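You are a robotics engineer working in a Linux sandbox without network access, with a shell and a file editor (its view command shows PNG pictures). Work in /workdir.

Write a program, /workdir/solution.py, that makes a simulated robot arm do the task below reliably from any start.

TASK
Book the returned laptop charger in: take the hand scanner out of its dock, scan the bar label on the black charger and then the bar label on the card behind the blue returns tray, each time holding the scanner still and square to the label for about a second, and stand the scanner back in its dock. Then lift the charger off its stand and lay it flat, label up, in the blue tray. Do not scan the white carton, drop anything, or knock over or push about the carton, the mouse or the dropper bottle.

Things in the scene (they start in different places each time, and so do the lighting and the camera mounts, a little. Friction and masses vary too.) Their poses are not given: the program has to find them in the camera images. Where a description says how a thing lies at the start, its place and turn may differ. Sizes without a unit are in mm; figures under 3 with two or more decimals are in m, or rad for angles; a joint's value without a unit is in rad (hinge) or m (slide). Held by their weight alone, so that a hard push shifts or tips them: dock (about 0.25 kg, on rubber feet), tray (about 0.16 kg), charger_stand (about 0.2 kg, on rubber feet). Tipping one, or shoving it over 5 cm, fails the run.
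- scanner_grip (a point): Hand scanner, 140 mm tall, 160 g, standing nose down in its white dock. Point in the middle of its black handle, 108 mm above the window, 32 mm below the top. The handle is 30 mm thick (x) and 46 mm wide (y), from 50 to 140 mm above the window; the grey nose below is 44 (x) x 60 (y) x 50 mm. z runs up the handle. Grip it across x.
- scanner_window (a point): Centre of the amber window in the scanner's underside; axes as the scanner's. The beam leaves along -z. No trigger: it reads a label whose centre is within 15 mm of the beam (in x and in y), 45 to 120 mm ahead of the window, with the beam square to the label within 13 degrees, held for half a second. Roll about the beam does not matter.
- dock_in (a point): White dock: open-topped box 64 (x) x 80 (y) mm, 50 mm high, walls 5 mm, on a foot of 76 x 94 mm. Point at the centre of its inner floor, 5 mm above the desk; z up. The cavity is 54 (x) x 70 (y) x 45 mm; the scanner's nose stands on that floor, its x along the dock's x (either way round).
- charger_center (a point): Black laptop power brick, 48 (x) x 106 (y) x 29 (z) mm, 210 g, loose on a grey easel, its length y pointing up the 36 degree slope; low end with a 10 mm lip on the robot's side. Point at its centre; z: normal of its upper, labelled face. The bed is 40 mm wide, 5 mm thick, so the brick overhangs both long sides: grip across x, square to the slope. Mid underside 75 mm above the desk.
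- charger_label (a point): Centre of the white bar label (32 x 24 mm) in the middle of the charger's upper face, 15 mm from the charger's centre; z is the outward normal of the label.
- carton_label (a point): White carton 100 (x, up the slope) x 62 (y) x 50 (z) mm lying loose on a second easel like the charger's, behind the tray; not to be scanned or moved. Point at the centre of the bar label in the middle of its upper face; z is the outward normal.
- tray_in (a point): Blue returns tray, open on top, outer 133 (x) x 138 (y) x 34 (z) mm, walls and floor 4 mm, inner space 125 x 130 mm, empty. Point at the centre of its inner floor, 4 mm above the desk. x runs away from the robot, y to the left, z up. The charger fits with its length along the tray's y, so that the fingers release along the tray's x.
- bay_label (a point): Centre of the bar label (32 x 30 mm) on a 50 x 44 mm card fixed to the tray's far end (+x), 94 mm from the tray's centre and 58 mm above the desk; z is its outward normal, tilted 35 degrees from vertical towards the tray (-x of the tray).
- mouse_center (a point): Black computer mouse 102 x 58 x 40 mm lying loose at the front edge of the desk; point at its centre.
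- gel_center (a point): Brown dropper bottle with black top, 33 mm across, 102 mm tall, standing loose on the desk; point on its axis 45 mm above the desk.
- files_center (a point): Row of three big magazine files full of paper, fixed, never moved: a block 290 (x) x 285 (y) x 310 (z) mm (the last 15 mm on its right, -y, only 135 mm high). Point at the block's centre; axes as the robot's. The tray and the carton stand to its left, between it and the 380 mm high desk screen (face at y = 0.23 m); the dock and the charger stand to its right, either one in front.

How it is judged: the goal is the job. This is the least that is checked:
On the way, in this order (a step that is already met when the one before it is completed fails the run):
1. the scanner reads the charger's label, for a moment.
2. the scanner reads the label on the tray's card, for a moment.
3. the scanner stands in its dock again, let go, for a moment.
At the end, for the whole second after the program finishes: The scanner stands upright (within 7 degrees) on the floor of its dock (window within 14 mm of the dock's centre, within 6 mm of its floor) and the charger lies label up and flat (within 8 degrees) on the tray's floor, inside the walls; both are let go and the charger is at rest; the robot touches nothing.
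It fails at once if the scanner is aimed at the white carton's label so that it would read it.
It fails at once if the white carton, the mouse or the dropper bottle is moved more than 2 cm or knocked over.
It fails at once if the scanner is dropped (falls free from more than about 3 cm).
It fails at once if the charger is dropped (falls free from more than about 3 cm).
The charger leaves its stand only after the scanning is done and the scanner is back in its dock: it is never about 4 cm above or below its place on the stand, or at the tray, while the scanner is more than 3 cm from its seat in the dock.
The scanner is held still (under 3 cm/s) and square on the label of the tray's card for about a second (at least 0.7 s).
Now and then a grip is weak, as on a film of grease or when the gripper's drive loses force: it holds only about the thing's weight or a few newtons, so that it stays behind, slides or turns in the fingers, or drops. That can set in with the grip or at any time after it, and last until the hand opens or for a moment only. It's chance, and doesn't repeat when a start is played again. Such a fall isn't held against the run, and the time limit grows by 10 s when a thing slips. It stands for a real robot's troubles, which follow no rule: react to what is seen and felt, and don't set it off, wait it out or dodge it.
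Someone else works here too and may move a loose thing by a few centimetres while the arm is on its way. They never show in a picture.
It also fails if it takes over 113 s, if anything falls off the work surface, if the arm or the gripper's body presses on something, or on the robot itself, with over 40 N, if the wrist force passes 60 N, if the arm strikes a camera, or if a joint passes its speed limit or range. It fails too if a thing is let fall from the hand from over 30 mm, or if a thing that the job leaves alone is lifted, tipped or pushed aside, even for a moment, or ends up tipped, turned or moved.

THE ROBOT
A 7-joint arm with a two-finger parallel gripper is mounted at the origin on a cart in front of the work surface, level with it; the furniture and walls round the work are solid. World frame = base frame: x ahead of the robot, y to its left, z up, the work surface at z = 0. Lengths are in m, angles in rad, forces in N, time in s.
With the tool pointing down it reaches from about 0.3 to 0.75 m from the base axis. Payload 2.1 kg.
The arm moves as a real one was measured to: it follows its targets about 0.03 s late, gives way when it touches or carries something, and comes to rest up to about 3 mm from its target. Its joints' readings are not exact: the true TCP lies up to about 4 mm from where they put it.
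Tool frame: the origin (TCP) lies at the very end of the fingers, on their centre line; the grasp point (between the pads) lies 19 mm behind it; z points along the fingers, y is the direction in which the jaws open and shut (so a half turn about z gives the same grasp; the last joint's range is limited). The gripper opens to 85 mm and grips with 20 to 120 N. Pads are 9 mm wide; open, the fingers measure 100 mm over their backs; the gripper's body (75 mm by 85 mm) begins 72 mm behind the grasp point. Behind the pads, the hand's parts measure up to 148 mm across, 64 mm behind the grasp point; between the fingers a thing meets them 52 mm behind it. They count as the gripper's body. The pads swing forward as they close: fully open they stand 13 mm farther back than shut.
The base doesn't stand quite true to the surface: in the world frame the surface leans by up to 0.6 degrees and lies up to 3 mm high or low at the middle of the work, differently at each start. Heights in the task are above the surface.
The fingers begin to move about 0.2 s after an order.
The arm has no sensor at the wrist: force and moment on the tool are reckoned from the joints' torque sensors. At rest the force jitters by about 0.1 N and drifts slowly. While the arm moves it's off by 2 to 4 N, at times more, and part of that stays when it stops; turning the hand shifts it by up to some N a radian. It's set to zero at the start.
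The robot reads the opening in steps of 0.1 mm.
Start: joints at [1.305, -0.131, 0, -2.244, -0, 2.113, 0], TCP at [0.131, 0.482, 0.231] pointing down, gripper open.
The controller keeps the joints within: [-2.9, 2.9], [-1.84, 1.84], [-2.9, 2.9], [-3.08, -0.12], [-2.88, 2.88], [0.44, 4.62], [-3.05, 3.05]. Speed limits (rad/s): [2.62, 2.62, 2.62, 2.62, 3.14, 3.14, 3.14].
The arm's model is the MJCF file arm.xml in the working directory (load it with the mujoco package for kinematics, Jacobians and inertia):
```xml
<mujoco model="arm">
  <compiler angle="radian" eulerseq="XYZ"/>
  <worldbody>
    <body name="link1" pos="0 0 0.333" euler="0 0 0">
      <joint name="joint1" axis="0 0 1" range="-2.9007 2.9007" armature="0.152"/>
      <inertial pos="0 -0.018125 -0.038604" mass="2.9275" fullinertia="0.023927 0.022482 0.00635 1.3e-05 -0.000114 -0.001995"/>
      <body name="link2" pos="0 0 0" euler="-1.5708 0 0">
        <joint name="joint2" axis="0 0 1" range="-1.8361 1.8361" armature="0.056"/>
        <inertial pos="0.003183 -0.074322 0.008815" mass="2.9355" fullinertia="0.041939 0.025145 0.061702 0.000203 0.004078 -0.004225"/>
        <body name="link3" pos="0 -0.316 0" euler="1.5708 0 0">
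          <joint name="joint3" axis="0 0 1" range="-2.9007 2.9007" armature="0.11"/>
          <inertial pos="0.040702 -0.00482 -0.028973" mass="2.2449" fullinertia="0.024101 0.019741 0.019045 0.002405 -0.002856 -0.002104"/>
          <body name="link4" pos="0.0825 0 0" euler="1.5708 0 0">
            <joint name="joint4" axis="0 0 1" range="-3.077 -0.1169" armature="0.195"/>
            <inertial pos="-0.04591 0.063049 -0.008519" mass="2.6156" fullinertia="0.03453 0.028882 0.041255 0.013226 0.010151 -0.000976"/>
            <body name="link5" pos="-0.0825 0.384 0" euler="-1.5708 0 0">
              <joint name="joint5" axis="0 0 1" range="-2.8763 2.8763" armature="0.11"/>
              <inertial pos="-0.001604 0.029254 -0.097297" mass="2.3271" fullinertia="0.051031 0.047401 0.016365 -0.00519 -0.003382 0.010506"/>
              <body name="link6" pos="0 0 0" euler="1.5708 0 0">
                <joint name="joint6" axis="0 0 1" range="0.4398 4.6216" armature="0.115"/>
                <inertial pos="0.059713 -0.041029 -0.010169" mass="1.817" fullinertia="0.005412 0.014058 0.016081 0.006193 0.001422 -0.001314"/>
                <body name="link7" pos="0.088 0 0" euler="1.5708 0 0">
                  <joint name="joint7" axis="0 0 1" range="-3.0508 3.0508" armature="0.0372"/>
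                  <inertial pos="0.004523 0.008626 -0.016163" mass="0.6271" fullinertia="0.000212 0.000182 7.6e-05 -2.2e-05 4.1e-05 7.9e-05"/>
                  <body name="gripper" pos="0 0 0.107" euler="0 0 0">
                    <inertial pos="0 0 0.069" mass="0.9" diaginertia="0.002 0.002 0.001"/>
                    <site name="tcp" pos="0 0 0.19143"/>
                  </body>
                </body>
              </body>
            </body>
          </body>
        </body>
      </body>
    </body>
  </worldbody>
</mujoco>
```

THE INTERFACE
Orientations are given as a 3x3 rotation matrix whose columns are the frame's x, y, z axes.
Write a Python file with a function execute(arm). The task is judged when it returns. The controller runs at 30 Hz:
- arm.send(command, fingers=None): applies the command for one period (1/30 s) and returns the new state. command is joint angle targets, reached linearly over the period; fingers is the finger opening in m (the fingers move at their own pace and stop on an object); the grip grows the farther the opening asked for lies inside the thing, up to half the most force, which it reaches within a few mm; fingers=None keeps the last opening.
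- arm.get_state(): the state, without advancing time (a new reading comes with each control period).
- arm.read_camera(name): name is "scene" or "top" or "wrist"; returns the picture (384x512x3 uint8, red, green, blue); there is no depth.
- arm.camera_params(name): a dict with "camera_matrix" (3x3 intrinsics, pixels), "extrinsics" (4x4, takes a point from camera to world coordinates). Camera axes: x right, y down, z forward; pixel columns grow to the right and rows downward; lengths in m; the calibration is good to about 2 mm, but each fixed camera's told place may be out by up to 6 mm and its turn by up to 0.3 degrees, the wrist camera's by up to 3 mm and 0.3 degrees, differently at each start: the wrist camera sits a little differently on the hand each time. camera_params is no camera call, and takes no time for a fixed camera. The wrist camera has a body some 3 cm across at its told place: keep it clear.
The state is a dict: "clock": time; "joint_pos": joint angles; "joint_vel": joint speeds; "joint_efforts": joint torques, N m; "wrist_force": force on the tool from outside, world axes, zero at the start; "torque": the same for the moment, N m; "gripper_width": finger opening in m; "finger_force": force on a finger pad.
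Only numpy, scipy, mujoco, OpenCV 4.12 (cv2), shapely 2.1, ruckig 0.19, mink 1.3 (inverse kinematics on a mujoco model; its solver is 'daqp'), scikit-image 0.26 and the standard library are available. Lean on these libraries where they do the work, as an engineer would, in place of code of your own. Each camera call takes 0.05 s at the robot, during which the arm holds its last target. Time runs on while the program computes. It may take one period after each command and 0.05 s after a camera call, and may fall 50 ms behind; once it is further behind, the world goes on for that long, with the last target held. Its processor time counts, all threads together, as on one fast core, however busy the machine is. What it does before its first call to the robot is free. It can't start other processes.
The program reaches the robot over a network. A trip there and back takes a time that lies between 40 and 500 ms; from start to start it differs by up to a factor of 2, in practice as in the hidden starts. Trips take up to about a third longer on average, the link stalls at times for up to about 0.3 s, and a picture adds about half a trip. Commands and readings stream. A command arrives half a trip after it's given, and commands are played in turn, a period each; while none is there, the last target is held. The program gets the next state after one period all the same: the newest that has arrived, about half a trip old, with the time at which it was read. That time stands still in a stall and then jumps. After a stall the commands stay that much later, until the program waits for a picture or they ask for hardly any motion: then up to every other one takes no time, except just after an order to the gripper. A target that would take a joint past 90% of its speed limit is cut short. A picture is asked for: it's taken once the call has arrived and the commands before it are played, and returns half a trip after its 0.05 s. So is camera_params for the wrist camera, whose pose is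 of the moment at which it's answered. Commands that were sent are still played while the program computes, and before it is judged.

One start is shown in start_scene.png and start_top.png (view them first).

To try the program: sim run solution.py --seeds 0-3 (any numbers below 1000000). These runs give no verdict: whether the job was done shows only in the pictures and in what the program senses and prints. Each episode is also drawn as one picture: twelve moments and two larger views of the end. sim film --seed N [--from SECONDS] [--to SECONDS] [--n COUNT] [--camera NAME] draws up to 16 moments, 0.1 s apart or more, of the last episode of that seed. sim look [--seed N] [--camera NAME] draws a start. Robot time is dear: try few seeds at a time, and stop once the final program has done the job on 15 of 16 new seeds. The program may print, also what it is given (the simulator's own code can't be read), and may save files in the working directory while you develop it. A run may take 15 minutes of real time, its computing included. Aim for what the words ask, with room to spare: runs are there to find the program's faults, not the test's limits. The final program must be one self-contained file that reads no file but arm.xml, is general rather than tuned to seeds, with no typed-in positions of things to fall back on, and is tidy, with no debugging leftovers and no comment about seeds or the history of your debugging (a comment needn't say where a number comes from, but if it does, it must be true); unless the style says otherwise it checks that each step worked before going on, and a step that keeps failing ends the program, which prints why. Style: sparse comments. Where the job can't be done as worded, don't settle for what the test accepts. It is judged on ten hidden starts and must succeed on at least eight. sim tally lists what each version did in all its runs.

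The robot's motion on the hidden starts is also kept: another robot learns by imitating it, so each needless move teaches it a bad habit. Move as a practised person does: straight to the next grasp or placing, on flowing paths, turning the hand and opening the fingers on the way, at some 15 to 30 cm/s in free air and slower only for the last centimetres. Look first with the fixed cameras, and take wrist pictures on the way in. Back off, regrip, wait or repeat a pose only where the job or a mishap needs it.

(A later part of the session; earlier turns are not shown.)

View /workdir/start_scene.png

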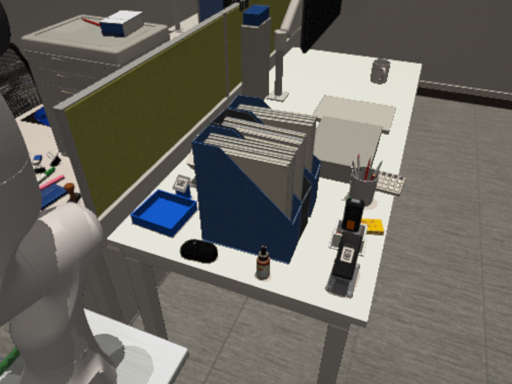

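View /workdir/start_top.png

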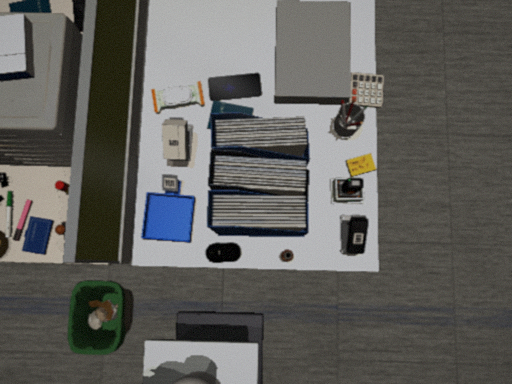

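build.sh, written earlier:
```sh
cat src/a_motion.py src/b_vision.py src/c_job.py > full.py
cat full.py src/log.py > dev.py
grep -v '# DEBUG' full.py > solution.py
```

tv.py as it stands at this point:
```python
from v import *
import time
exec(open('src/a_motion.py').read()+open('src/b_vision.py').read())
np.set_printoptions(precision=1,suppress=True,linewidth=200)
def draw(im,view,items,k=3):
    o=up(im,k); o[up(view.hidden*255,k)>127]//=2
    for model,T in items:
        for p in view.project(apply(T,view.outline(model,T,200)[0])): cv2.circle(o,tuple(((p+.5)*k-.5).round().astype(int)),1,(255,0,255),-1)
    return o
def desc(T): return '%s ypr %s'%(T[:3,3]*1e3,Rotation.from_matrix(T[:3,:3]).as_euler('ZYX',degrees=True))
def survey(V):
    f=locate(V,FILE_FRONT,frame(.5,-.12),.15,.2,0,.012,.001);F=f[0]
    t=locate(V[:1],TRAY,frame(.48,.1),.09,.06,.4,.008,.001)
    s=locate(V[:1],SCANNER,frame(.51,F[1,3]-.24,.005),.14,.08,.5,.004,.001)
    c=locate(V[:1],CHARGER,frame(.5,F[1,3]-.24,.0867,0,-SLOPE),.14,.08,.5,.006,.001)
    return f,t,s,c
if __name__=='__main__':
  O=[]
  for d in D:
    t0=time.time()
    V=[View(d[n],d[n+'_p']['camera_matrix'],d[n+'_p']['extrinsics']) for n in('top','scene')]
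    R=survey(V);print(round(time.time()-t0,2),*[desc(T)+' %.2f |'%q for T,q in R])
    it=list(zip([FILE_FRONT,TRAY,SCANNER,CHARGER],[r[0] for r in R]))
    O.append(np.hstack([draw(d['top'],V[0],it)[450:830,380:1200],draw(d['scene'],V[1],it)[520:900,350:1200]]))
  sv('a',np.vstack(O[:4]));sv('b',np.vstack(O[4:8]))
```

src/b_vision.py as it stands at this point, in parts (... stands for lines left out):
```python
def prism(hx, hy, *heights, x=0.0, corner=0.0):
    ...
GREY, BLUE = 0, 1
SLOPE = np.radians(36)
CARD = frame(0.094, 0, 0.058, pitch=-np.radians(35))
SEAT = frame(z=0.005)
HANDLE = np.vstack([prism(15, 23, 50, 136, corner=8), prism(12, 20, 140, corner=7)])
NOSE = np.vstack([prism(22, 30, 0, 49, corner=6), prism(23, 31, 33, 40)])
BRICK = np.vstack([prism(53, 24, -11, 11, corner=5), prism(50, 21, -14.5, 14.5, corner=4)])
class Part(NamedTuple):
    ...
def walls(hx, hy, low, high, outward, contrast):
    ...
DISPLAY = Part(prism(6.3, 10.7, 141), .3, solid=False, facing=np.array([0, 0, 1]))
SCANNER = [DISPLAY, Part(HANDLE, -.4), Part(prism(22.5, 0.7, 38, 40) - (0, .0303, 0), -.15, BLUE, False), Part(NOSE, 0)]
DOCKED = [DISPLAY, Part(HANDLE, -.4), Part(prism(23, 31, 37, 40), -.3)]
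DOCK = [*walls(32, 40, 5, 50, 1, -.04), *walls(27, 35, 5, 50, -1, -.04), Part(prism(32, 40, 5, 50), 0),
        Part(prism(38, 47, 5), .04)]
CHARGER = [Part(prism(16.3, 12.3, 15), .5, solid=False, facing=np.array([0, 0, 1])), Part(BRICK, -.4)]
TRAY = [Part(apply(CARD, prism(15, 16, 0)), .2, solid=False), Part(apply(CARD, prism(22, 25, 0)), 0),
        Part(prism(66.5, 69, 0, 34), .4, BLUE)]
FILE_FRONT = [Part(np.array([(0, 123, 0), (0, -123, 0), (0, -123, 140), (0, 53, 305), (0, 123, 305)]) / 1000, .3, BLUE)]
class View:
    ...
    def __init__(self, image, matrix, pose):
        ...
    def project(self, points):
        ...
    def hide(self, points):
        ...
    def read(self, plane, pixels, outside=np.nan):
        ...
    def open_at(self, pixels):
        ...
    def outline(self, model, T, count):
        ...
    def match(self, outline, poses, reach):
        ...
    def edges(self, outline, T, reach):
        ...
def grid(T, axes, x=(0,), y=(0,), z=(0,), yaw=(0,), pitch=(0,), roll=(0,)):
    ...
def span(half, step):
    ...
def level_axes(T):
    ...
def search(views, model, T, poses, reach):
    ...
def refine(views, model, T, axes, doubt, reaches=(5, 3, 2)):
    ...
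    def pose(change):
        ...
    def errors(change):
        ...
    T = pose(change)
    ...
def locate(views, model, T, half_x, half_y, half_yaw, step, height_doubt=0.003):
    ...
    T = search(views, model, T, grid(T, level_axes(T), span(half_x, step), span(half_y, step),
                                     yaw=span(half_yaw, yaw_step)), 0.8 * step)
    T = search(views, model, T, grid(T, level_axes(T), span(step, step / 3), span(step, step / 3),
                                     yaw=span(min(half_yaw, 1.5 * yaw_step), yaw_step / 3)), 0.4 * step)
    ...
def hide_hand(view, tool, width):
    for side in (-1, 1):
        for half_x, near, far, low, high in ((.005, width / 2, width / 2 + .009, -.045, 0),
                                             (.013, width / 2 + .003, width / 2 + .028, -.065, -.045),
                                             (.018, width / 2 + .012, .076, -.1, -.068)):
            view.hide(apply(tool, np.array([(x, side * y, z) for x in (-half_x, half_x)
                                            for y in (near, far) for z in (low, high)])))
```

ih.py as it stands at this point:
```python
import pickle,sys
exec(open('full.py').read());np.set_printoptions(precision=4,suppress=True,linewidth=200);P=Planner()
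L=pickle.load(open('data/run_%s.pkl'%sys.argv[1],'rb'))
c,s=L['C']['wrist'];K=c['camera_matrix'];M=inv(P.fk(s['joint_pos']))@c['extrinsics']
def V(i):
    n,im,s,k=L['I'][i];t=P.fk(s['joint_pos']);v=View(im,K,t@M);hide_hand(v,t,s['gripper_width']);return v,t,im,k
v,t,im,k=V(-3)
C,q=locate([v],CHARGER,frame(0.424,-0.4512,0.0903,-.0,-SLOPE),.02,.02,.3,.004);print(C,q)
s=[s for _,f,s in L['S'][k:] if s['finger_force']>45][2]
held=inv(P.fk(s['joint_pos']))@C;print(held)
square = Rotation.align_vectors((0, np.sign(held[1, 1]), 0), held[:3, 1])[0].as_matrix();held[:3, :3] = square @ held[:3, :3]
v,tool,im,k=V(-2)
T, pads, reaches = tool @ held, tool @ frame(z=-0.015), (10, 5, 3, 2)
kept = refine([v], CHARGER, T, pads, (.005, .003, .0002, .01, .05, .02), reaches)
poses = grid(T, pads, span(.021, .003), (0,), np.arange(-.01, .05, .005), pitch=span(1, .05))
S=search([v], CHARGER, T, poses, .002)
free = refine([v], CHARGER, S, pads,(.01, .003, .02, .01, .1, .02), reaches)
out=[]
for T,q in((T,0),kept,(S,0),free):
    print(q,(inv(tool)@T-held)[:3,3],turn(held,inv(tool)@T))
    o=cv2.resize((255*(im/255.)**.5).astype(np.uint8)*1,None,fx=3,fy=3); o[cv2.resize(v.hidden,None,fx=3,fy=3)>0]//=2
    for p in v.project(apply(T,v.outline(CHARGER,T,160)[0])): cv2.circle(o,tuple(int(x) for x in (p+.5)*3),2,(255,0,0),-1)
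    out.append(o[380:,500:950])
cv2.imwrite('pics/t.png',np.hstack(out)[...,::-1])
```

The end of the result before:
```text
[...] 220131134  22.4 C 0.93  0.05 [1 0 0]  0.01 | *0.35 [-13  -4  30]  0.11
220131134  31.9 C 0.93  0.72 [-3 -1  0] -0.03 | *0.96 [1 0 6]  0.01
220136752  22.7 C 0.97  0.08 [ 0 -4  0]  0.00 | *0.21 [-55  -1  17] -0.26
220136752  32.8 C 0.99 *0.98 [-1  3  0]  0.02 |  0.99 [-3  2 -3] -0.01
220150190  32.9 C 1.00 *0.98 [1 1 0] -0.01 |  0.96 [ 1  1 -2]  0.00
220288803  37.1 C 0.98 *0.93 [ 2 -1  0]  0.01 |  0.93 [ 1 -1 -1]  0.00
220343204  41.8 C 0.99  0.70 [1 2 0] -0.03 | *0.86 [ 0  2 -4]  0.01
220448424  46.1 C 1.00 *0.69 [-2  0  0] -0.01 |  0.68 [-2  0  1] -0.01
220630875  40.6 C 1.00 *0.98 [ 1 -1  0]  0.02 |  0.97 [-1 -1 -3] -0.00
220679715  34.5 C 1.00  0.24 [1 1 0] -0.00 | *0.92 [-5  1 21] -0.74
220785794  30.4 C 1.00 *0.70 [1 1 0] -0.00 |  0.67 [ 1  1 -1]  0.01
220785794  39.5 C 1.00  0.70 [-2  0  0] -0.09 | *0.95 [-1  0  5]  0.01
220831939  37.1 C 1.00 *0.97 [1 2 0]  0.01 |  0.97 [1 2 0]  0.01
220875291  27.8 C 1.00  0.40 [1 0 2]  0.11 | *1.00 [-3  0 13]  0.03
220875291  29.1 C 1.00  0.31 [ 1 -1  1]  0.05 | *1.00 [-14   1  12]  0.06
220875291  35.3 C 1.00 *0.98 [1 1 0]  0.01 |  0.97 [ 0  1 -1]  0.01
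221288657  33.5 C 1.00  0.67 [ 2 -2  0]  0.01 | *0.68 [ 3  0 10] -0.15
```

```bash
cd /workdir && python - <<'E'
p='src/b_vision.py'; s=open(p).read()
s=s.replace("""                                             (.018, width / 2 + .012, .076, -.1, -.068)):""","""                                             (.018, width / 2 + .012, .076, -.1, -.068),
                                             (.02, 0, .04, -.14, -.1)):""")
open(p,'w').write(s)
p='src/c_job.py'; s=open(p).read()
s=s.replace("""poses = grid(T, pads, span(.021, .003), (0,), np.arange(-.01, .05, .005), pitch=span(1, .05))""","""T = shifted(T, *tool[:3, 1] * ((kept[0] - T)[:3, 3] @ tool[:3, 1])) if kept[1] > 0.6 else T
        poses = grid(T, pads, span(.021, .003), (0,), np.arange(-.01, .05, .005), pitch=span(1, .05))""") if 0 else s
open(p,'w').write(s)
E
sh build.sh; OMP_NUM_THREADS=1 python ih2.py C | awk '$2>27'; python ih.py 221288657 | tail -4
```

View /workdir/pics/t.png

```text
219654094  35.9 C 1.00 *0.94 [1 0 0]  0.00 |  0.85 [2 0 3] -0.03
219655328  33.2 C 0.88 *0.86 [0 0 0]  0.03 |  0.79 [1 0 5] -0.03
219655402  34.5 C 0.97 *0.86 [0 0 0] -0.00 |  0.81 [0 0 2] -0.03
219774962  30.0 C 0.99 *0.95 [1 2 0] -0.02 |  0.95 [1 2 1] -0.03
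219778571  31.6 C 0.89  0.75 [2 0 0] -0.03 | *0.89 [ 2  0 -4]  0.03
219780915  34.3 C 0.95 *0.99 [ 2 -1  0] -0.01 |  0.98 [2 0 1] -0.03
219782107  34.3 C 1.00 *0.93 [2 0 0] -0.02 |  0.93 [2 0 0] -0.02
219811197  31.5 C 1.00 *0.80 [0 1 0]  0.02 |  0.81 [-1  1 -1]  0.02
219815686  32.4 C 0.92 *0.92 [1 1 0] -0.02 |  0.88 [1 1 1] -0.03
220088957  32.4 C 0.93 *0.93 [1 2 0] -0.03 |  0.95 [ 1  2 -1] -0.01
220090195  32.1 C 1.00 *0.95 [1 0 0]  0.02 |  0.97 [2 1 2]  0.03
220091135  31.6 C 0.91  0.79 [2 0 0] -0.03 | *0.94 [ 1  0 -5]  0.03
220109102  35.8 C 0.97 *0.88 [ 1 -1  0] -0.02 |  0.90 [ 2 -1  1] -0.03
220131091  32.6 C 0.94 *0.94 [2 0 0] -0.03 |  0.93 [2 0 0] -0.03
220131134  31.9 C 0.93  0.88 [-1 -1  0]  0.05 | *0.98 [1 0 8] -0.02
220136752  32.8 C 0.99 *0.98 [-1  3  0]  0.02 |  0.99 [-3  2 -3] -0.01
220150190  32.9 C 1.00 *0.98 [1 1 0] -0.01 |  0.96 [ 1  1 -2]  0.00
220288803  37.1 C 0.98 *0.94 [ 1 -1  0] -0.02 |  0.96 [ 2 -1  1] -0.03
220343204  41.8 C 0.99  0.75 [1 2 0] -0.03 | *0.93 [ 0  2 -5]  0.02
220448424  46.1 C 1.00 *0.95 [-2  0  0] -0.01 |  0.95 [-2  0  0] -0.01
220630875  40.6 C 1.00 *0.93 [-1 -1  0] -0.04 |  0.97 [-1 -1 -1] -0.03
220679715  34.5 C 1.00  0.26 [1 1 0] -0.00 | *0.92 [-5  1 21] -0.74
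220785794  30.4 C 1.00 *0.88 [1 1 0] -0.01 |  0.88 [2 1 1] -0.01
220785794  39.5 C 1.00  0.66 [-2  0  0] -0.09 | *0.94 [-1  0  5]  0.01
220831939  37.1 C 1.00 *0.97 [1 2 0]  0.01 |  0.97 [1 2 0]  0.01
220875291  27.8 C 1.00  0.40 [1 0 2]  0.11 | *1.00 [-3  0 13]  0.03
220875291  29.1 C 1.00  0.31 [ 1 -1  1]  0.05 | *1.00 [-14   1  12]  0.06
220875291  35.3 C 1.00 *0.98 [1 1 0]  0.01 |  0.97 [ 0  1 -1]  0.01
221288657  33.5 C 1.00 *0.97 [ 2 -2  0]  0.00 |  0.96 [ 2 -2  2] -0.02
0 [ 0. -0.  0.] [0. 0. 0.]
0.9715941241968459 [ 0.0017 -0.0018  0.    ] [ 0.0024  0.0034 -0.0019]
0 [ 0.003 -0.     0.   ] [0. 0. 0.]
0.9626433632590554 [ 0.0021 -0.0016  0.002 ] [ 0.     -0.0166  0.0015]
```

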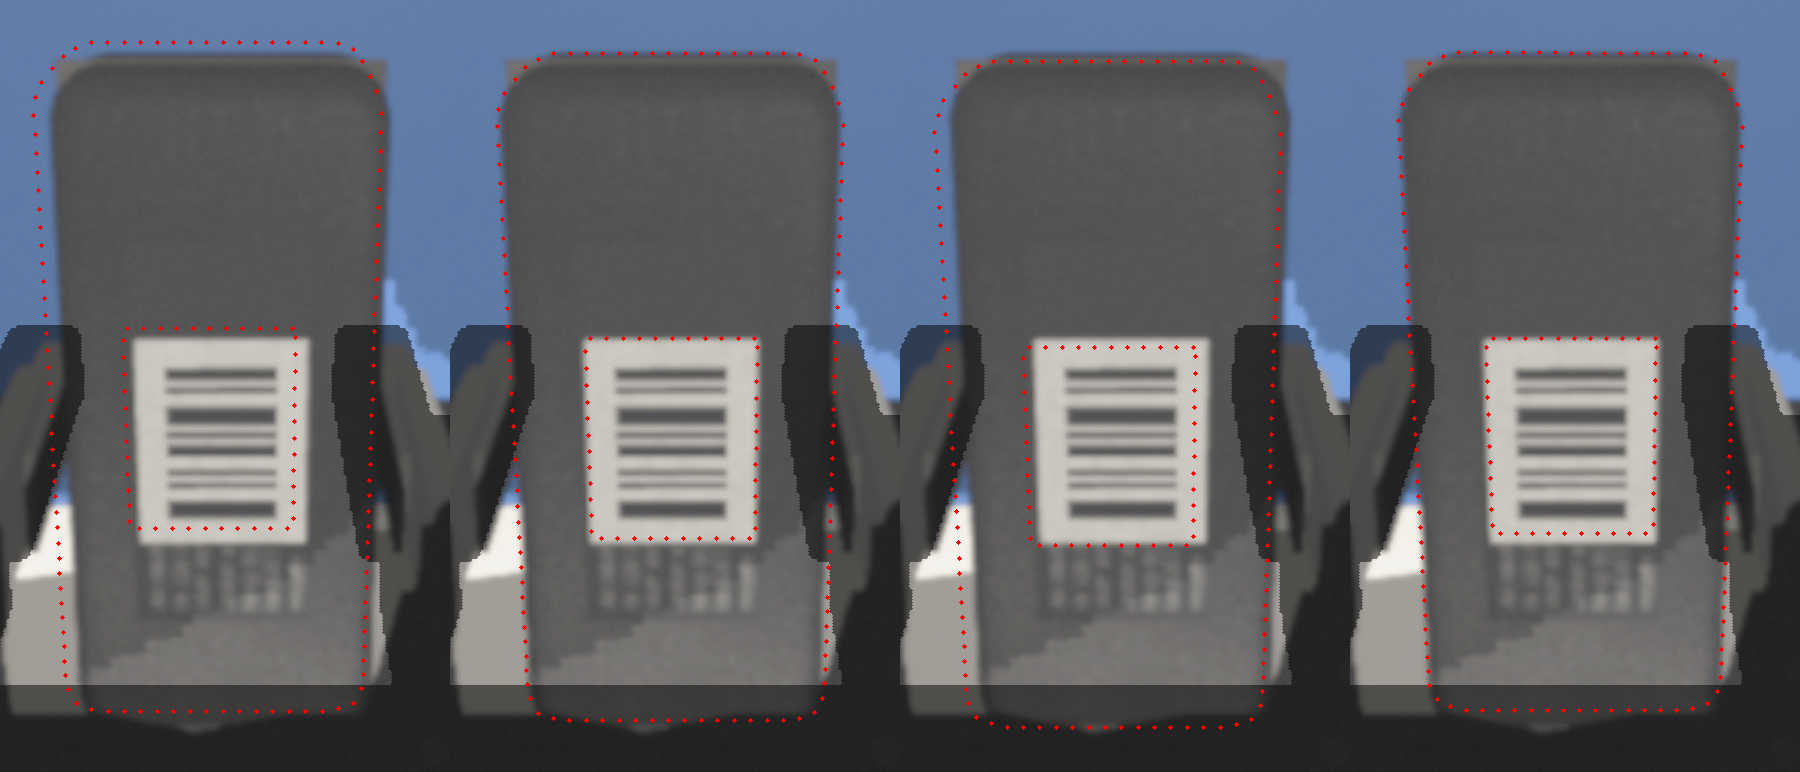

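```bash
cd /workdir && OMP_NUM_THREADS=1 python ih2.py S > s_new.txt; cp full.py full_new.py; sed -i 's/(.02, 0, .04, -.14, -.1)/(.018, .06, .07, -.1, -.09)/' full.py; OMP_NUM_THREADS=1 python ih2.py S > s_old.txt; sh build.sh; paste -d'#' s_new.txt <(cut -c23- s_old.txt)
```

```text
219038796   9.3 S 0.95 *0.95 [0 0 0] -0.00 |  0.96 [0 0 1] -0.01# *0.92 [0 0 0] -0.00 |  0.93 [0 0 1] -0.01
219038796  11.1 S 0.95 *0.96 [0 0 0] -0.00 |  0.96 [0 0 1] -0.01# *0.94 [0 0 0] -0.00 |  0.94 [0 0 1] -0.01
219038796  13.1 S 0.95 *0.96 [0 0 0] -0.00 |  0.96 [0 0 0] -0.01# *0.92 [0 0 0] -0.00 |  0.92 [0 0 1] -0.01
219038796  16.2 S 0.95 *0.96 [0 0 0] -0.00 |  0.97 [0 0 5] -0.02# *0.94 [0 0 0] -0.00 |  0.94 [0 0 1] -0.01
219038796  20.7 S 0.95 *0.96 [0 0 0] -0.00 |  0.96 [0 0 1] -0.01# *0.93 [0 0 0] -0.00 |  0.93 [0 0 1] -0.01
219038796  21.6 S 0.95 *0.96 [0 0 0] -0.00 |  0.96 [0 0 1] -0.01# *0.93 [0 0 0] -0.00 |  0.93 [0 0 1] -0.01
219631743   9.4 S 0.96 *0.90 [-1  2  0] -0.02 |  0.90 [-1  1 -1] -0.01# *0.91 [-1  2  0] -0.02 |  0.91 [-1  1 -1] -0.01
219631743  10.2 S 0.96 *0.90 [-1  2  0] -0.02 |  0.89 [-1  1 -1] -0.01# *0.90 [-1  2  0] -0.02 |  0.90 [-1  1 -1] -0.01
219631743  10.8 S 0.96 *0.90 [-1  2  0] -0.02 |  0.90 [-1  2 -1] -0.01# *0.90 [-1  2  0] -0.02 |  0.90 [-1  2 -1] -0.01
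219631743  11.6 S 0.96 *0.90 [-1  2  0] -0.02 |  0.90 [-1  2 -1] -0.01# *0.90 [-1  2  0] -0.02 |  0.90 [-1  2 -1] -0.01
219631743  12.5 S 0.96 *0.90 [0 2 0] -0.02 |  0.90 [ 0  2 -1] -0.01# *0.91 [0 2 0] -0.02 |  0.91 [ 0  2 -1] -0.01
219654094  11.4 S 0.97 *0.97 [-1  2  0] -0.02 |  0.94 [-1  2 -3] -0.01# *0.95 [-1  2  0] -0.02 |  0.93 [-1  2 -2] -0.01
219654094  12.3 S 0.97 *0.96 [-1  2  0] -0.02 |  0.94 [-1  2 -3] -0.01# *0.95 [-1  2  0] -0.02 |  0.93 [-1  2 -2] -0.01
219654094  13.2 S 0.97 *0.96 [-1  2  0] -0.02 |  0.94 [-1  2 -3] -0.01# *0.95 [-1  2  0] -0.02 |  0.92 [-1  2 -2] -0.01
219654094  17.0 S 0.97 *0.95 [-1  2  0] -0.02 |  0.93 [-1  2 -2] -0.01# *0.96 [-1  2  0] -0.02 |  0.93 [-1  2 -2] -0.01
219654094  17.9 S 0.97 *0.95 [-1  2  0] -0.02 |  0.94 [-1  2 -2] -0.01# *0.95 [-1  2  0] -0.02 |  0.92 [-1  2 -2] -0.01
219654094  18.8 S 0.97 *0.96 [-1  2  0] -0.02 |  0.94 [-1  2 -2] -0.01# *0.94 [-1  2  0] -0.02 |  0.91 [-1  2 -2] -0.01
219654094  22.6 S 0.97 *0.97 [-1  2  0] -0.02 |  0.95 [-1  2 -3] -0.01# *0.97 [-1  2  0] -0.02 |  0.96 [-1  2 -2] -0.01
219655328  11.2 S 0.96 *0.95 [0 0 0] -0.01 |  0.95 [ 0  0 -2] -0.00# *0.89 [0 0 0] -0.01 |  0.88 [ 0  0 -2] -0.00
219655328  12.1 S 0.96 *0.95 [0 0 0] -0.01 |  0.95 [ 0  0 -1] -0.01# *0.89 [0 0 0] -0.01 |  0.88 [ 0  0 -2] -0.00
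219655328  15.3 S 0.96 *0.95 [0 0 0] -0.01 |  0.93 [ 0  0 -1] -0.01# *0.92 [0 0 0] -0.02 |  0.91 [ 0  0 -1] -0.01
219655328  16.1 S 0.96 *0.95 [0 0 0] -0.01 |  0.94 [ 0  0 -1] -0.01# *0.93 [0 0 0] -0.02 |  0.91 [ 0  0 -1] -0.01
219655328  17.0 S 0.96 *0.95 [0 0 0] -0.01 |  0.94 [ 0  0 -2] -0.01# *0.92 [0 0 0] -0.02 |  0.91 [ 0  0 -1] -0.01
219655328  20.6 S 0.96 *0.95 [0 0 0] -0.01 |  0.95 [ 0  0 -1] -0.01# *0.93 [0 0 0] -0.01 |  0.92 [ 0  0 -1] -0.01
219655402  10.8 S 0.97 *0.98 [-1  0  0] -0.02 |  0.97 [-1  0 -3] -0.01# *0.95 [-1  0  0] -0.02 |  0.91 [-1  0 -4] -0.01
219655402  11.6 S 0.97 *0.98 [-1  0  0] -0.02 |  0.96 [-1  0 -3] -0.01# *0.95 [-1  0  0] -0.03 |  0.91 [-1  0 -4] -0.01
219655402  12.4 S 0.97 *0.98 [-1  0  0] -0.02 |  0.96 [-1  0 -3] -0.01# *0.94 [-1  0  0] -0.03 |  0.91 [-1  0 -3] -0.01
219655402  13.1 S 0.97 *0.98 [-1  0  0] -0.02 |  0.96 [-1  0 -3] -0.01# *0.95 [-1  0  0] -0.03 |  0.92 [-1  0 -4] -0.01
219655402  13.9 S 0.97 *0.98 [-1  0  0] -0.02 |  0.96 [-1  0 -3] -0.01# *0.95 [-1  0  0] -0.03 |  0.92 [-1  0 -4] -0.01
219655402  17.2 S 0.97 *0.98 [-1  0  0] -0.02 |  0.97 [-1  0 -2] -0.01# *0.96 [-1  0  0] -0.03 |  0.94 [-1  0 -3] -0.01
219655402  18.0 S 0.97 *0.98 [-1  0  0] -0.02 |  0.97 [-1  0 -2] -0.01# *0.96 [-1  0  0] -0.03 |  0.94 [-1  0 -3] -0.01
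219655402  21.7 S 0.97 *0.97 [-1  0  0] -0.02 |  0.96 [-1  0 -3] -0.01# *0.97 [-1  0  0] -0.03 |  0.97 [-1  0 -3] -0.01
219774962   9.4 S 0.96 *0.90 [-1  2  0] -0.02 |  0.90 [-1  2 -1] -0.01# *0.91 [-1  2  0] -0.02 |  0.91 [-1  2 -1] -0.01
219774962  10.2 S 0.96 *0.90 [0 2 0] -0.02 |  0.90 [ 0  2 -1] -0.01# *0.91 [0 2 0] -0.02 |  0.91 [ 0  2 -1] -0.01
219774962  13.7 S 0.96 *0.90 [-1  2  0] -0.02 |  0.90 [-1  2 -1] -0.01# *0.91 [-1  2  0] -0.02 |  0.91 [-1  2 -1] -0.02
219774962  14.6 S 0.96 *0.91 [-1  2  0] -0.02 |  0.90 [-1  2 -2] -0.01# *0.91 [-1  2  0] -0.02 |  0.91 [-1  2 -1] -0.02
219774962  17.8 S 0.96 *0.91 [0 2 0] -0.02 |  0.90 [ 0  2 -1] -0.01# *0.92 [0 2 0] -0.02 |  0.92 [ 0  2 -1] -0.01
219778571  10.7 S 0.97 *0.97 [0 0 0] -0.01 |  0.97 [0 0 0] -0.02# *0.94 [0 0 0] -0.01 |  0.95 [0 0 0] -0.02
219778571  11.5 S 0.97 *0.97 [0 0 0] -0.01 |  0.96 [0 0 0] -0.01# *0.94 [0 0 0] -0.01 |  0.93 [0 0 0] -0.01
219778571  14.7 S 0.97 *0.95 [0 0 0] -0.01 |  0.95 [0 0 0] -0.01# *0.93 [0 0 0] -0.01 |  0.93 [0 0 0] -0.01
219778571  15.5 S 0.97 *0.95 [0 0 0] -0.01 |  0.95 [0 0 0] -0.01# *0.93 [0 0 0] -0.01 |  0.93 [0 0 0] -0.01
219778571  19.2 S 0.97 *0.94 [0 0 0] -0.01 |  0.94 [0 0 0] -0.01# *0.92 [0 0 0] -0.01 |  0.92 [0 0 0] -0.01
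219780915  11.2 S 0.97 *0.98 [-1  0  0] -0.02 |  0.97 [-1  0 -2] -0.01# *0.96 [-1  0  0] -0.02 |  0.95 [-1  0 -2] -0.01
219780915  12.0 S 0.97 *0.98 [-1  0  0] -0.02 |  0.97 [-1  0 -1] -0.02# *0.96 [-1  0  0] -0.02 |  0.95 [-1  0 -1] -0.02
219780915  13.0 S 0.97 *0.98 [-1  0  0] -0.02 |  0.97 [-1  0 -2] -0.01# *0.96 [-1  0  0] -0.02 |  0.95 [-1  0 -2] -0.01
219780915  16.4 S 0.97 *0.97 [-1  0  0] -0.02 |  0.97 [-1  0 -2] -0.01# *0.95 [-1  0  0] -0.02 |  0.94 [-1  0 -1] -0.02
219780915  17.5 S 0.97 *0.97 [-1  0  0] -0.02 |  0.97 [-1  0 -1] -0.02# *0.95 [-1  0  0] -0.02 |  0.94 [-1  0 -1] -0.02
219780915  21.4 S 0.97 *0.96 [-1  0  0] -0.02 |  0.96 [-1  0 -1] -0.02# *0.96 [-1  0  0] -0.02 |  0.96 [-1  0 -1] -0.02
219782107  11.5 S 0.97 *0.93 [-1  0  0] -0.02 |  0.92 [-1  0 -1] -0.02# *0.85 [-1  0  0] -0.02 |  0.83 [-1  0 -1] -0.02
219782107  12.3 S 0.97 *0.92 [-1  0  0] -0.02 |  0.92 [-1  0 -1] -0.02# *0.86 [-1  0  0] -0.02 |  0.84 [-1  0 -1] -0.02
219782107  13.2 S 0.97 *0.92 [-1  0  0] -0.02 |  0.92 [-1  0 -1] -0.02# *0.86 [-1  0  0] -0.02 |  0.83 [-1  0 -1] -0.02
219782107  16.6 S 0.97 *0.92 [-1  0  0] -0.02 |  0.92 [-1  0 -1] -0.02# *0.85 [-1  0  0] -0.02 |  0.83 [-1  0 -1] -0.02
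219782107  17.6 S 0.97 *0.92 [-1  0  0] -0.02 |  0.92 [-1  0 -1] -0.02# *0.85 [-1  0  0] -0.02 |  0.83 [-1  0 -1] -0.02
219782107  21.3 S 0.97 *0.92 [-1  0  0] -0.02 |  0.92 [-1  0 -1] -0.02# *0.88 [-1  0  0] -0.02 |  0.87 [-1  0 -1] -0.02
219811197   9.8 S 0.97 *0.93 [0 1 0] -0.01 |  0.92 [-1  1 -4] -0.00# *0.92 [-1  1  0] -0.02 |  0.90 [-1  1 -3] -0.00
219811197  10.7 S 0.97 *0.92 [0 1 0] -0.01 |  0.92 [-1  1 -4] -0.00# *0.91 [-1  1  0] -0.02 |  0.90 [-1  1 -3] -0.00
219811197  14.3 S 0.97 *0.93 [-1  1  0] -0.02 |  0.91 [-1  1 -4] -0.00# *0.91 [-1  1  0] -0.03 |  0.91 [-1  1 -4] -0.00
219811197  15.3 S 0.97 *0.93 [-1  1  0] -0.02 |  0.91 [-1  1 -4]  0.00# *0.91 [-1  1  0] -0.03 |  0.90 [-1  1 -4] -0.00
219811197  18.6 S 0.97 *0.93 [-1  1  0] -0.02 |  0.92 [-1  1 -4] -0.00# *0.92 [-1  1  0] -0.03 |  0.93 [-1  1 -4] -0.00
219815686  11.0 S 0.97 *0.90 [0 1 0] -0.02 |  0.89 [ 0  1 -1] -0.01# *0.87 [0 1 0] -0.02 |  0.85 [ 0  1 -1] -0.01
219815686  12.0 S 0.97 *0.90 [0 1 0] -0.02 |  0.90 [ 0  1 -1] -0.01# *0.87 [0 1 0] -0.02 |  0.86 [ 0  1 -1] -0.01
219815686  15.2 S 0.97 *0.90 [0 1 0] -0.02 |  0.90 [ 0  1 -1] -0.01# *0.89 [0 1 0] -0.02 |  0.87 [ 0  1 -1] -0.01
219815686  16.1 S 0.97 *0.90 [0 1 0] -0.02 |  0.90 [ 0  1 -1] -0.01# *0.89 [0 1 0] -0.02 |  0.88 [ 0  1 -1] -0.01
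219815686  19.8 S 0.97 *0.90 [0 1 0] -0.01 |  0.90 [ 0  1 -1] -0.01# *0.91 [0 1 0] -0.01 |  0.90 [ 0  1 -1] -0.01
220088957  11.0 S 0.97 *0.90 [-1  2  0] -0.02 |  0.89 [-1  1 -3] -0.01# *0.92 [-1  2  0] -0.02 |  0.90 [-1  1 -2] -0.01
220088957  11.9 S 0.97 *0.90 [-1  2  0] -0.02 |  0.89 [-1  1 -3] -0.01# *0.92 [-1  2  0] -0.02 |  0.91 [-1  1 -2] -0.01
220088957  15.3 S 0.97 *0.90 [-1  2  0] -0.02 |  0.89 [-1  1 -3] -0.01# *0.91 [-1  2  0] -0.02 |  0.90 [-1  1 -3] -0.01
220088957  16.2 S 0.97 *0.90 [-1  2  0] -0.02 |  0.89 [-1  1 -3] -0.01# *0.92 [-1  2  0] -0.02 |  0.90 [-1  1 -3] -0.01
220088957  20.2 S 0.97 *0.90 [-1  2  0] -0.02 |  0.89 [-1  2 -3] -0.01# *0.89 [-1  2  0] -0.02 |  0.87 [-1  2 -3] -0.01
220090195  10.2 S 0.95 *0.95 [-1  1  0] -0.02 |  0.94 [-1  1 -1] -0.02# *0.94 [-1  1  0] -0.02 |  0.94 [-1  1  0] -0.02
220090195  11.3 S 0.95 *0.95 [-1  1  0] -0.02 |  0.94 [-1  1 -1] -0.02# *0.94 [-1  1  0] -0.02 |  0.94 [-1  1  0] -0.02
220090195  15.0 S 0.95 *0.93 [-1  1  0] -0.02 |  0.93 [-1  1  0] -0.02# *0.92 [-1  1  0] -0.02 |  0.91 [-1  1  0] -0.02
220090195  15.9 S 0.95 *0.93 [-1  1  0] -0.02 |  0.93 [-1  1  0] -0.02# *0.92 [-1  1  0] -0.02 |  0.91 [-1  1  0] -0.02
220090195  19.7 S 0.95 *0.93 [-1  1  0] -0.02 |  0.92 [-1  1 -1] -0.02# *0.90 [-1  1  0] -0.02 |  0.89 [-1  1 -1] -0.02
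220091135  10.8 S 0.97 *0.95 [-1  0  0] -0.02 |  0.93 [-1 -1 -1] -0.01# *0.93 [-1  0  0] -0.02 |  0.91 [-1 -1 -1] -0.01
220091135  11.7 S 0.97 *0.95 [-1  0  0] -0.02 |  0.93 [-1 -1 -1] -0.01# *0.93 [-1  0  0] -0.02 |  0.91 [-1 -1 -1] -0.01
220091135  14.8 S 0.97 *0.95 [-1 -1  0] -0.02 |  0.94 [-1 -1 -1] -0.02# *0.94 [-1 -1  0] -0.02 |  0.93 [-1 -1 -1] -0.02
220091135  15.7 S 0.97 *0.95 [-1  0  0] -0.02 |  0.94 [-1  0 -1] -0.01# *0.94 [-1 -1  0] -0.02 |  0.92 [-1  0 -1] -0.02
220091135  19.7 S 0.97 *0.91 [-1 -1  0] -0.02 |  0.91 [-1 -1  0] -0.02# *0.80 [-1 -1  0] -0.02 |  0.80 [-1 -1  0] -0.02
220109102  13.6 S 0.95 *0.95 [ 3 -1  0]  0.00 |  0.96 [ 3 -1  4] -0.02# *0.92 [ 4 -1  0]  0.01 |  0.95 [ 3 -1  4] -0.02
220109102  14.5 S 0.95 *0.95 [ 3 -1  0]  0.00 |  0.96 [ 3 -1  4] -0.02# *0.91 [ 4 -1  0]  0.01 |  0.95 [ 3 -1  5] -0.02
220109102  17.8 S 0.95 *0.94 [ 3 -1  0]  0.00 |  0.96 [3 0 4] -0.02# *0.89 [ 4 -1  0]  0.01 |  0.93 [ 3 -1  5] -0.02
220109102  18.6 S 0.95 *0.94 [ 3 -1  0]  0.00 |  0.95 [3 0 4] -0.02# *0.89 [ 4 -1  0]  0.01 |  0.93 [3 0 5] -0.02
220109102  22.1 S 0.95 *0.93 [3 0 0]  0.00 |  0.96 [3 0 4] -0.02# *0.92 [3 0 0]  0.01 |  0.95 [3 0 4] -0.02
220109102  23.0 S 0.95 *0.94 [3 0 0]  0.00 |  0.96 [ 3 -1  5] -0.02# *0.94 [3 0 0]  0.01 |  0.95 [ 3 -1  4] -0.02
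220131091  10.5 S 0.96 *0.96 [ 0 -1  0] -0.02 |  0.96 [ 0 -1 -1] -0.01# *0.96 [ 0 -1  0] -0.02 |  0.95 [ 0 -1 -1] -0.01
220131091  11.3 S 0.96 *0.96 [ 0 -1  0] -0.02 |  0.96 [ 0 -1 -1] -0.01# *0.96 [ 0 -1  0] -0.02 |  0.95 [ 0 -1 -1] -0.01
220131091  14.9 S 0.96 *0.96 [ 0 -1  0] -0.02 |  0.96 [ 0 -1  0] -0.02# *0.96 [ 0 -1  0] -0.02 |  0.96 [ 0 -1  0] -0.02
220131091  15.8 S 0.96 *0.96 [ 0 -1  0] -0.02 |  0.96 [ 0 -1  0] -0.02# *0.97 [ 0 -1  0] -0.02 |  0.96 [ 0 -1  0] -0.02
220131091  16.6 S 0.96 *0.96 [ 0 -1  0] -0.02 |  0.96 [ 0 -1  0] -0.02# *0.96 [ 0 -1  0] -0.02 |  0.96 [ 0 -1  0] -0.02
220131091  20.5 S 0.96 *0.96 [0 0 0] -0.02 |  0.96 [ 0 -1 -1] -0.01# *0.95 [0 0 0] -0.02 |  0.94 [ 0  0 -1] -0.01
220131134  10.6 S 0.93 *0.96 [-1  0  0] -0.02 |  0.96 [-1  0  1] -0.02# *0.94 [-1  0  0] -0.02 |  0.96 [-1  0  1] -0.03
220131134  11.5 S 0.93 *0.96 [-1  0  0] -0.02 |  0.96 [-1  0  1] -0.02# *0.94 [-1  0  0] -0.02 |  0.96 [-1  0  1] -0.03
220131134  14.6 S 0.93 *0.95 [-1  0  0] -0.02 |  0.95 [-1  0  1] -0.02# *0.94 [-1  0  0] -0.02 |  0.95 [-1  0  1] -0.02
220131134  15.5 S 0.93 *0.95 [-1  0  0] -0.02 |  0.95 [-1  0  1] -0.02# *0.95 [-1  0  0] -0.02 |  0.95 [-1  0  1] -0.02
220131134  19.6 S 0.93 *0.94 [-1  0  0] -0.02 |  0.95 [-1  0  1] -0.02# *0.90 [-1  0  0] -0.02 |  0.92 [-1  0  1] -0.02
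220136752  10.9 S 0.97 *0.89 [0 3 0] -0.02 |  0.87 [ 0  2 -4]  0.00# *0.89 [-1  3  0] -0.02 |  0.51 [-20   2  -3] -0.40
220136752  11.8 S 0.97 *0.89 [0 3 0] -0.02 |  0.88 [ 0  2 -4]  0.00# *0.89 [-1  3  0] -0.02 |  0.52 [-18   2  -8] -0.33
220136752  15.0 S 0.97 *0.91 [0 3 0] -0.02 |  0.90 [ 0  2 -4]  0.00# *0.91 [-1  3  0] -0.02 |  0.89 [ 0  2 -4] -0.00
220136752  15.9 S 0.97 *0.91 [0 3 0] -0.02 |  0.44 [ 8  1 44] -0.07# *0.91 [-1  3  0] -0.02 |  0.89 [ 0  2 -4] -0.00
220136752  20.0 S 0.97 *0.89 [0 3 0] -0.02 |  0.88 [ 0  2 -4]  0.00# *0.85 [-1  3  0] -0.02 |  0.81 [ 0  2 -4] -0.00
220150190  10.1 S 0.92 *0.93 [-1  1  0] -0.02 |  0.94 [-1  1  1] -0.02# *0.93 [-1  1  0] -0.01 |  0.92 [-1  1  1] -0.02
220150190  11.1 S 0.92 *0.93 [-1  1  0] -0.02 |  0.93 [-1  1  1] -0.02# *0.93 [-1  1  0] -0.01 |  0.93 [-1  1  1] -0.02
220150190  14.6 S 0.92 *0.94 [-1  1  0] -0.02 |  0.93 [-1  1  1] -0.02# *0.93 [-1  1  0] -0.01 |  0.92 [-1  1  1] -0.02
220150190  15.6 S 0.92 *0.94 [-1  1  0] -0.02 |  0.94 [-1  1  0] -0.02# *0.91 [-1  1  0] -0.02 |  0.92 [-1  1  1] -0.02
220150190  16.5 S 0.92 *0.93 [-1  1  0] -0.02 |  0.94 [-1  1  1] -0.02# *0.91 [-1  1  0] -0.01 |  0.91 [-1  1  1] -0.02
220150190  20.3 S 0.92 *0.92 [-1  1  0] -0.01 |  0.93 [-1  1  1] -0.02# *0.90 [-1  1  0] -0.01 |  0.90 [-1  1  1] -0.02
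220288803  15.1 S 0.94 *0.95 [-2 -1  0] -0.03 |  0.95 [-2 -1  1] -0.03# *0.93 [-2 -1  0] -0.03 |  0.94 [-2 -1  0] -0.03
220288803  15.8 S 0.94 *0.95 [-2 -1  0] -0.03 |  0.95 [-2 -1  1] -0.03# *0.94 [-2 -1  0] -0.03 |  0.94 [-2 -1  1] -0.04
220288803  16.6 S 0.94 *0.95 [-5 -1  0] -0.05 |  0.95 [-5 -1  1] -0.06# *0.94 [-5 -1  0] -0.05 |  0.94 [-5 -1  1] -0.06
220288803  20.0 S 0.94 *0.94 [-14  -1  -1] -0.10 |  0.95 [-15  -1   3] -0.13# *0.93 [-14  -1  -1] -0.10 |  0.95 [-15  -1   3] -0.13
220288803  20.7 S 0.94 *0.93 [-14  -1  -1] -0.10 |  0.95 [-15  -1   3] -0.13# *0.92 [-14  -1  -1] -0.10 |  0.95 [-15  -1   3] -0.13
220288803  21.6 S 0.94 *0.93 [-14  -1  -1] -0.10 |  0.95 [-15  -1   3] -0.13# *0.92 [-14  -1  -1] -0.10 |  0.95 [-15  -1   3] -0.13
220288803  25.0 S 0.94 *0.92 [-14  -1  -1] -0.10 |  0.91 [-15  -1   3] -0.13# *0.92 [-14  -1  -1] -0.10 |  0.92 [-15  -1   3] -0.13
220343204  10.9 S 0.97 *0.91 [-2  2  0] -0.02 |  0.90 [-2  2 -2] -0.01# *0.92 [-2  2  0] -0.02 |  0.91 [-3  2 -2] -0.02
220343204  11.8 S 0.97 *0.91 [-2  2  0] -0.02 |  0.90 [-3  2 -2] -0.01# *0.92 [-2  2  0] -0.02 |  0.91 [-3  2 -2] -0.02
220343204  15.2 S 0.97  0.54 [-10   2   0] -0.06 | *0.95 [-21   2   0] -0.16#  0.54 [-10   2   0] -0.06 | *0.95 [-21   2   0] -0.16
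220343204  16.1 S 0.97 *0.94 [-21   2  -1] -0.15 |  0.96 [-21   2   0] -0.16# *0.94 [-21   2  -1] -0.15 |  0.96 [-21   2   0] -0.16
220343204  17.1 S 0.97 *0.95 [-20   2  -1] -0.14 |  0.95 [-21   2   0] -0.16# *0.95 [-20   2  -1] -0.14 |  0.95 [-21   2   0] -0.16
220343204  21.1 S 0.97  0.40 [-6  1  0] -0.05 | *0.93 [-21   3   0] -0.16#  0.36 [-6  1  0] -0.05 | *0.93 [-21   3   0] -0.16
220390473  10.7 S 0.97 *0.95 [-1 -1  0] -0.02 |  0.93 [-1 -1 -1] -0.01# *0.92 [-1 -1  0] -0.02 |  0.90 [-1 -1 -1] -0.01
220390473  11.6 S 0.97 *0.95 [-1 -1  0] -0.02 |  0.93 [-1 -1 -1] -0.01# *0.92 [-1 -1  0] -0.02 |  0.90 [-1 -1 -1] -0.01
220390473  14.7 S 0.97 *0.95 [-1 -1  0] -0.02 |  0.94 [-1 -1 -1] -0.02# *0.93 [-1 -1  0] -0.02 |  0.92 [-1 -1 -1] -0.02
220390473  15.6 S 0.97 *0.95 [-1 -1  0] -0.02 |  0.94 [-1 -1 -1] -0.02# *0.93 [-1 -1  0] -0.02 |  0.92 [-1 -1 -1] -0.02
220390473  19.6 S 0.97 *0.90 [-1 -1  0] -0.02 |  0.90 [-1 -1  0] -0.02# *0.80 [-1 -1  0] -0.02 |  0.81 [-1 -1  0] -0.02
220390473  31.7 S 0.21  0.06 [-2  3  0] -0.01 | *0.37 [-118    4  -25] -1.02#  0.05 [-2  3  0] -0.01 | *0.37 [-118    4  -25] -1.02
220448424  11.1 S 0.95 *0.91 [-2  0  0] -0.02 |  0.92 [-3  1  2] -0.04# *0.89 [-2  0  0] -0.02 |  0.92 [-3  1  2] -0.04
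220448424  12.2 S 0.95 *0.94 [-3  0  0] -0.02 |  0.94 [-3  0  2] -0.04# *0.93 [-3  0  0] -0.02 |  0.94 [-3  0  2] -0.04
220448424  22.5 S 0.97 *0.94 [1 2 0] -0.02 |  0.94 [ 1  1 -2] -0.01# *0.92 [1 2 0] -0.02 |  0.92 [ 1  1 -1] -0.02
220448424  23.5 S 0.97 *0.94 [1 1 0] -0.02 |  0.94 [ 1  1 -2] -0.01# *0.92 [1 1 0] -0.02 |  0.92 [ 1  1 -1] -0.02
220448424  27.2 S 0.97 *0.94 [1 2 0] -0.02 |  0.93 [ 1  2 -2] -0.01# *0.92 [1 2 0] -0.02 |  0.90 [ 1  1 -1] -0.02
220448424  28.1 S 0.97 *0.94 [1 2 0] -0.02 |  0.93 [ 1  1 -2] -0.01# *0.92 [1 2 0] -0.02 |  0.90 [ 1  1 -1] -0.02
220448424  32.0 S 0.97 *0.93 [1 2 0] -0.02 |  0.93 [ 1  2 -1] -0.02# *0.91 [1 2 0] -0.02 |  0.90 [ 1  2 -1] -0.02
220572556  11.2 S 0.96 *0.92 [-1  1  0] -0.02 |  0.93 [-1  0 -4] -0.01# *0.91 [-1  1  0] -0.03 |  0.90 [-1  0 -3] -0.01
220572556  12.2 S 0.96 *0.92 [-1  1  0] -0.02 |  0.93 [-1  0 -3] -0.01# *0.91 [-1  1  0] -0.03 |  0.90 [-1  0 -3] -0.01
220572556  16.0 S 0.96 *0.91 [-1  1  0] -0.02 |  0.92 [-1  0 -3] -0.01# *0.89 [-1  1  0] -0.03 |  0.88 [-1  0 -3] -0.01
220572556  17.0 S 0.96 *0.91 [-1  1  0] -0.02 |  0.92 [-1  0 -3] -0.01# *0.89 [-1  1  0] -0.03 |  0.88 [-1  0 -3] -0.01
220572556  21.2 S 0.96 *0.92 [-1  1  0] -0.02 |  0.91 [-1  0 -3] -0.01# *0.92 [-1  1  0] -0.03 |  0.91 [-1  0 -3] -0.01
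220630875   9.8 S 0.97 *0.95 [-1  1  0] -0.02 |  0.95 [-1  1 -1] -0.01# *0.93 [-1  1  0] -0.02 |  0.91 [-1  1 -1] -0.01
220630875  10.8 S 0.97 *0.96 [-1  1  0] -0.02 |  0.95 [-1  1 -1] -0.02# *0.96 [-1  1  0] -0.02 |  0.96 [-1  1  0] -0.02
220630875  18.1 S 0.94 *0.96 [-1  1  0] -0.01 |  0.97 [-1  1  1] -0.01# *0.94 [-1  1  0] -0.01 |  0.95 [-1  1  1] -0.01
220630875  19.0 S 0.94 *0.96 [-1  1  0] -0.01 |  0.97 [-1  1  1] -0.01# *0.94 [-1  1  0] -0.01 |  0.95 [-1  1  1] -0.01
220630875  22.3 S 0.94 *0.95 [-1  1  0] -0.01 |  0.95 [-1  1  1] -0.01# *0.94 [-1  1  0] -0.01 |  0.95 [-1  1  1] -0.01
220630875  23.2 S 0.94 *0.95 [-1  1  0] -0.01 |  0.94 [-1  1  1] -0.01# *0.92 [-1  1  0] -0.01 |  0.93 [-1  1  1] -0.01
220630875  24.1 S 0.94 *0.95 [-1  1  0] -0.01 |  0.95 [-1  1  2] -0.01# *0.93 [-1  1  0] -0.01 |  0.95 [-1  1  1] -0.01
220630875  28.3 S 0.94 *0.93 [-1  1  0] -0.01 |  0.93 [-1  1  1] -0.01# *0.90 [-1  1  0] -0.01 |  0.91 [-1  1  1] -0.01
220679715  13.1 S 0.95 *0.90 [0 1 0] -0.00 |  0.92 [0 1 1] -0.01# *0.89 [0 1 0] -0.00 |  0.91 [0 1 1] -0.01
220679715  14.0 S 0.95 *0.91 [0 1 0] -0.00 |  0.92 [0 1 1] -0.01# *0.90 [0 1 0] -0.00 |  0.91 [0 1 1] -0.01
220679715  17.5 S 0.95 *0.92 [0 1 0] -0.00 |  0.93 [0 1 1] -0.01# *0.92 [0 1 0] -0.00 |  0.93 [0 1 1] -0.01
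220679715  18.4 S 0.95 *0.92 [0 1 0] -0.00 |  0.93 [0 1 1] -0.01# *0.92 [0 1 0] -0.00 |  0.93 [0 1 1] -0.01
220679715  22.0 S 0.95 *0.92 [0 1 0] -0.00 |  0.92 [0 1 0] -0.00# *0.91 [0 1 0] -0.00 |  0.91 [0 1 0] -0.00
220785794  11.2 S 0.96 *0.92 [-1  1  0] -0.02 |  0.93 [-1  0 -3] -0.01# *0.91 [-1  1  0] -0.03 |  0.91 [-1  0 -3] -0.01
220785794  12.2 S 0.96 *0.92 [-1  1  0] -0.02 |  0.93 [-1  0 -3] -0.01# *0.91 [-1  1  0] -0.03 |  0.91 [-1  0 -3] -0.01
220785794  16.0 S 0.96 *0.91 [-1  0  0] -0.02 |  0.92 [-1  0 -3] -0.01# *0.89 [-1  0  0] -0.03 |  0.89 [-1  0 -3] -0.01
220785794  16.9 S 0.96 *0.91 [-1  0  0] -0.02 |  0.92 [-1  0 -3] -0.01# *0.89 [-1  0  0] -0.02 |  0.89 [-1  0 -3] -0.01
220785794  21.2 S 0.96 *0.92 [-1  0  0] -0.02 |  0.91 [-1  0 -3] -0.01# *0.92 [-1  0  0] -0.02 |  0.91 [-1  0 -2] -0.01
220831939   9.3 S 0.93 *0.87 [0 1 0] -0.02 |  0.87 [ 0  1 -1] -0.01# *0.86 [0 1 0] -0.02 |  0.86 [0 1 0] -0.01
220831939  15.7 S 0.96 *0.88 [-1  2  0] -0.01 |  0.89 [-1  2  0] -0.01# *0.90 [-1  2  0] -0.01 |  0.90 [-1  2  1] -0.01
220831939  16.5 S 0.96 *0.89 [-1  2  0] -0.01 |  0.89 [-1  2  0] -0.01# *0.90 [-1  2  0] -0.01 |  0.90 [-1  2  1] -0.01
220831939  20.2 S 0.96 *0.90 [-1  2  0] -0.01 |  0.90 [-1  2  0] -0.01# *0.90 [-1  2  0] -0.01 |  0.90 [-1  2  0] -0.01
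220831939  21.0 S 0.96 *0.89 [-1  2  0] -0.01 |  0.89 [-1  2  0] -0.01# *0.90 [-1  2  0] -0.01 |  0.90 [-1  2  0] -0.01
220831939  24.8 S 0.96 *0.88 [-1  2  0] -0.01 |  0.88 [-1  2  0] -0.01# *0.87 [-1  2  0] -0.01 |  0.86 [-1  2  1] -0.01
220875291   9.5 S 0.98 *0.97 [-2  1  0] -0.02 |  0.97 [-2  1  0] -0.02# *0.97 [-2  1  0] -0.02 |  0.97 [-2  1  0] -0.02
220875291  10.3 S 0.98 *0.97 [-2  1  0] -0.02 |  0.97 [-2  1  0] -0.02# *0.97 [-2  1  0] -0.02 |  0.97 [-2  1  0] -0.02
220875291  13.7 S 0.98 *0.95 [-2  1  0] -0.02 |  0.95 [-2  1  0] -0.02# *0.96 [-2  1  0] -0.02 |  0.96 [-2  1  0] -0.02
220875291  14.6 S 0.98 *0.95 [-2  1  0] -0.02 |  0.95 [-2  1  0] -0.02# *0.96 [-2  1  0] -0.02 |  0.96 [-2  1  0] -0.02
220875291  15.5 S 0.98 *0.95 [-2  1  0] -0.02 |  0.95 [-2  1  0] -0.02# *0.96 [-2  1  0] -0.02 |  0.96 [-2  1  0] -0.02
220875291  19.1 S 0.98 *0.96 [-2  1  0] -0.02 |  0.96 [-2  1  0] -0.02# *0.96 [-2  1  0] -0.02 |  0.96 [-2  1  0] -0.02
221288657  11.3 S 0.93 *0.97 [ 0 -2  0] -0.03 |  0.61 [ 0  2 39] -0.21# *0.93 [ 0 -2  0] -0.03 |  0.89 [ 0 -2 -1] -0.02
221288657  12.3 S 0.93 *0.97 [ 0 -2  0] -0.03 |  0.63 [ 0  2 38] -0.21# *0.93 [ 0 -2  0] -0.03 |  0.90 [ 0 -2 -1] -0.02
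221288657  16.0 S 0.93 *0.96 [ 0 -2  0] -0.03 |  0.96 [ 0 -2 -1] -0.02# *0.93 [ 0 -2  0] -0.03 |  0.91 [ 0 -2 -1] -0.03
221288657  16.9 S 0.93 *0.96 [ 0 -2  0] -0.03 |  0.96 [ 0 -2 -1] -0.02# *0.93 [ 0 -2  0] -0.03 |  0.92 [ 0 -2 -1] -0.03
221288657  21.0 S 0.93 *0.96 [ 0 -2  0] -0.03 |  0.96 [ 0 -2 -2] -0.02# *0.96 [ 0 -2  0] -0.03 |  0.95 [ 0 -2 -1] -0.02
```

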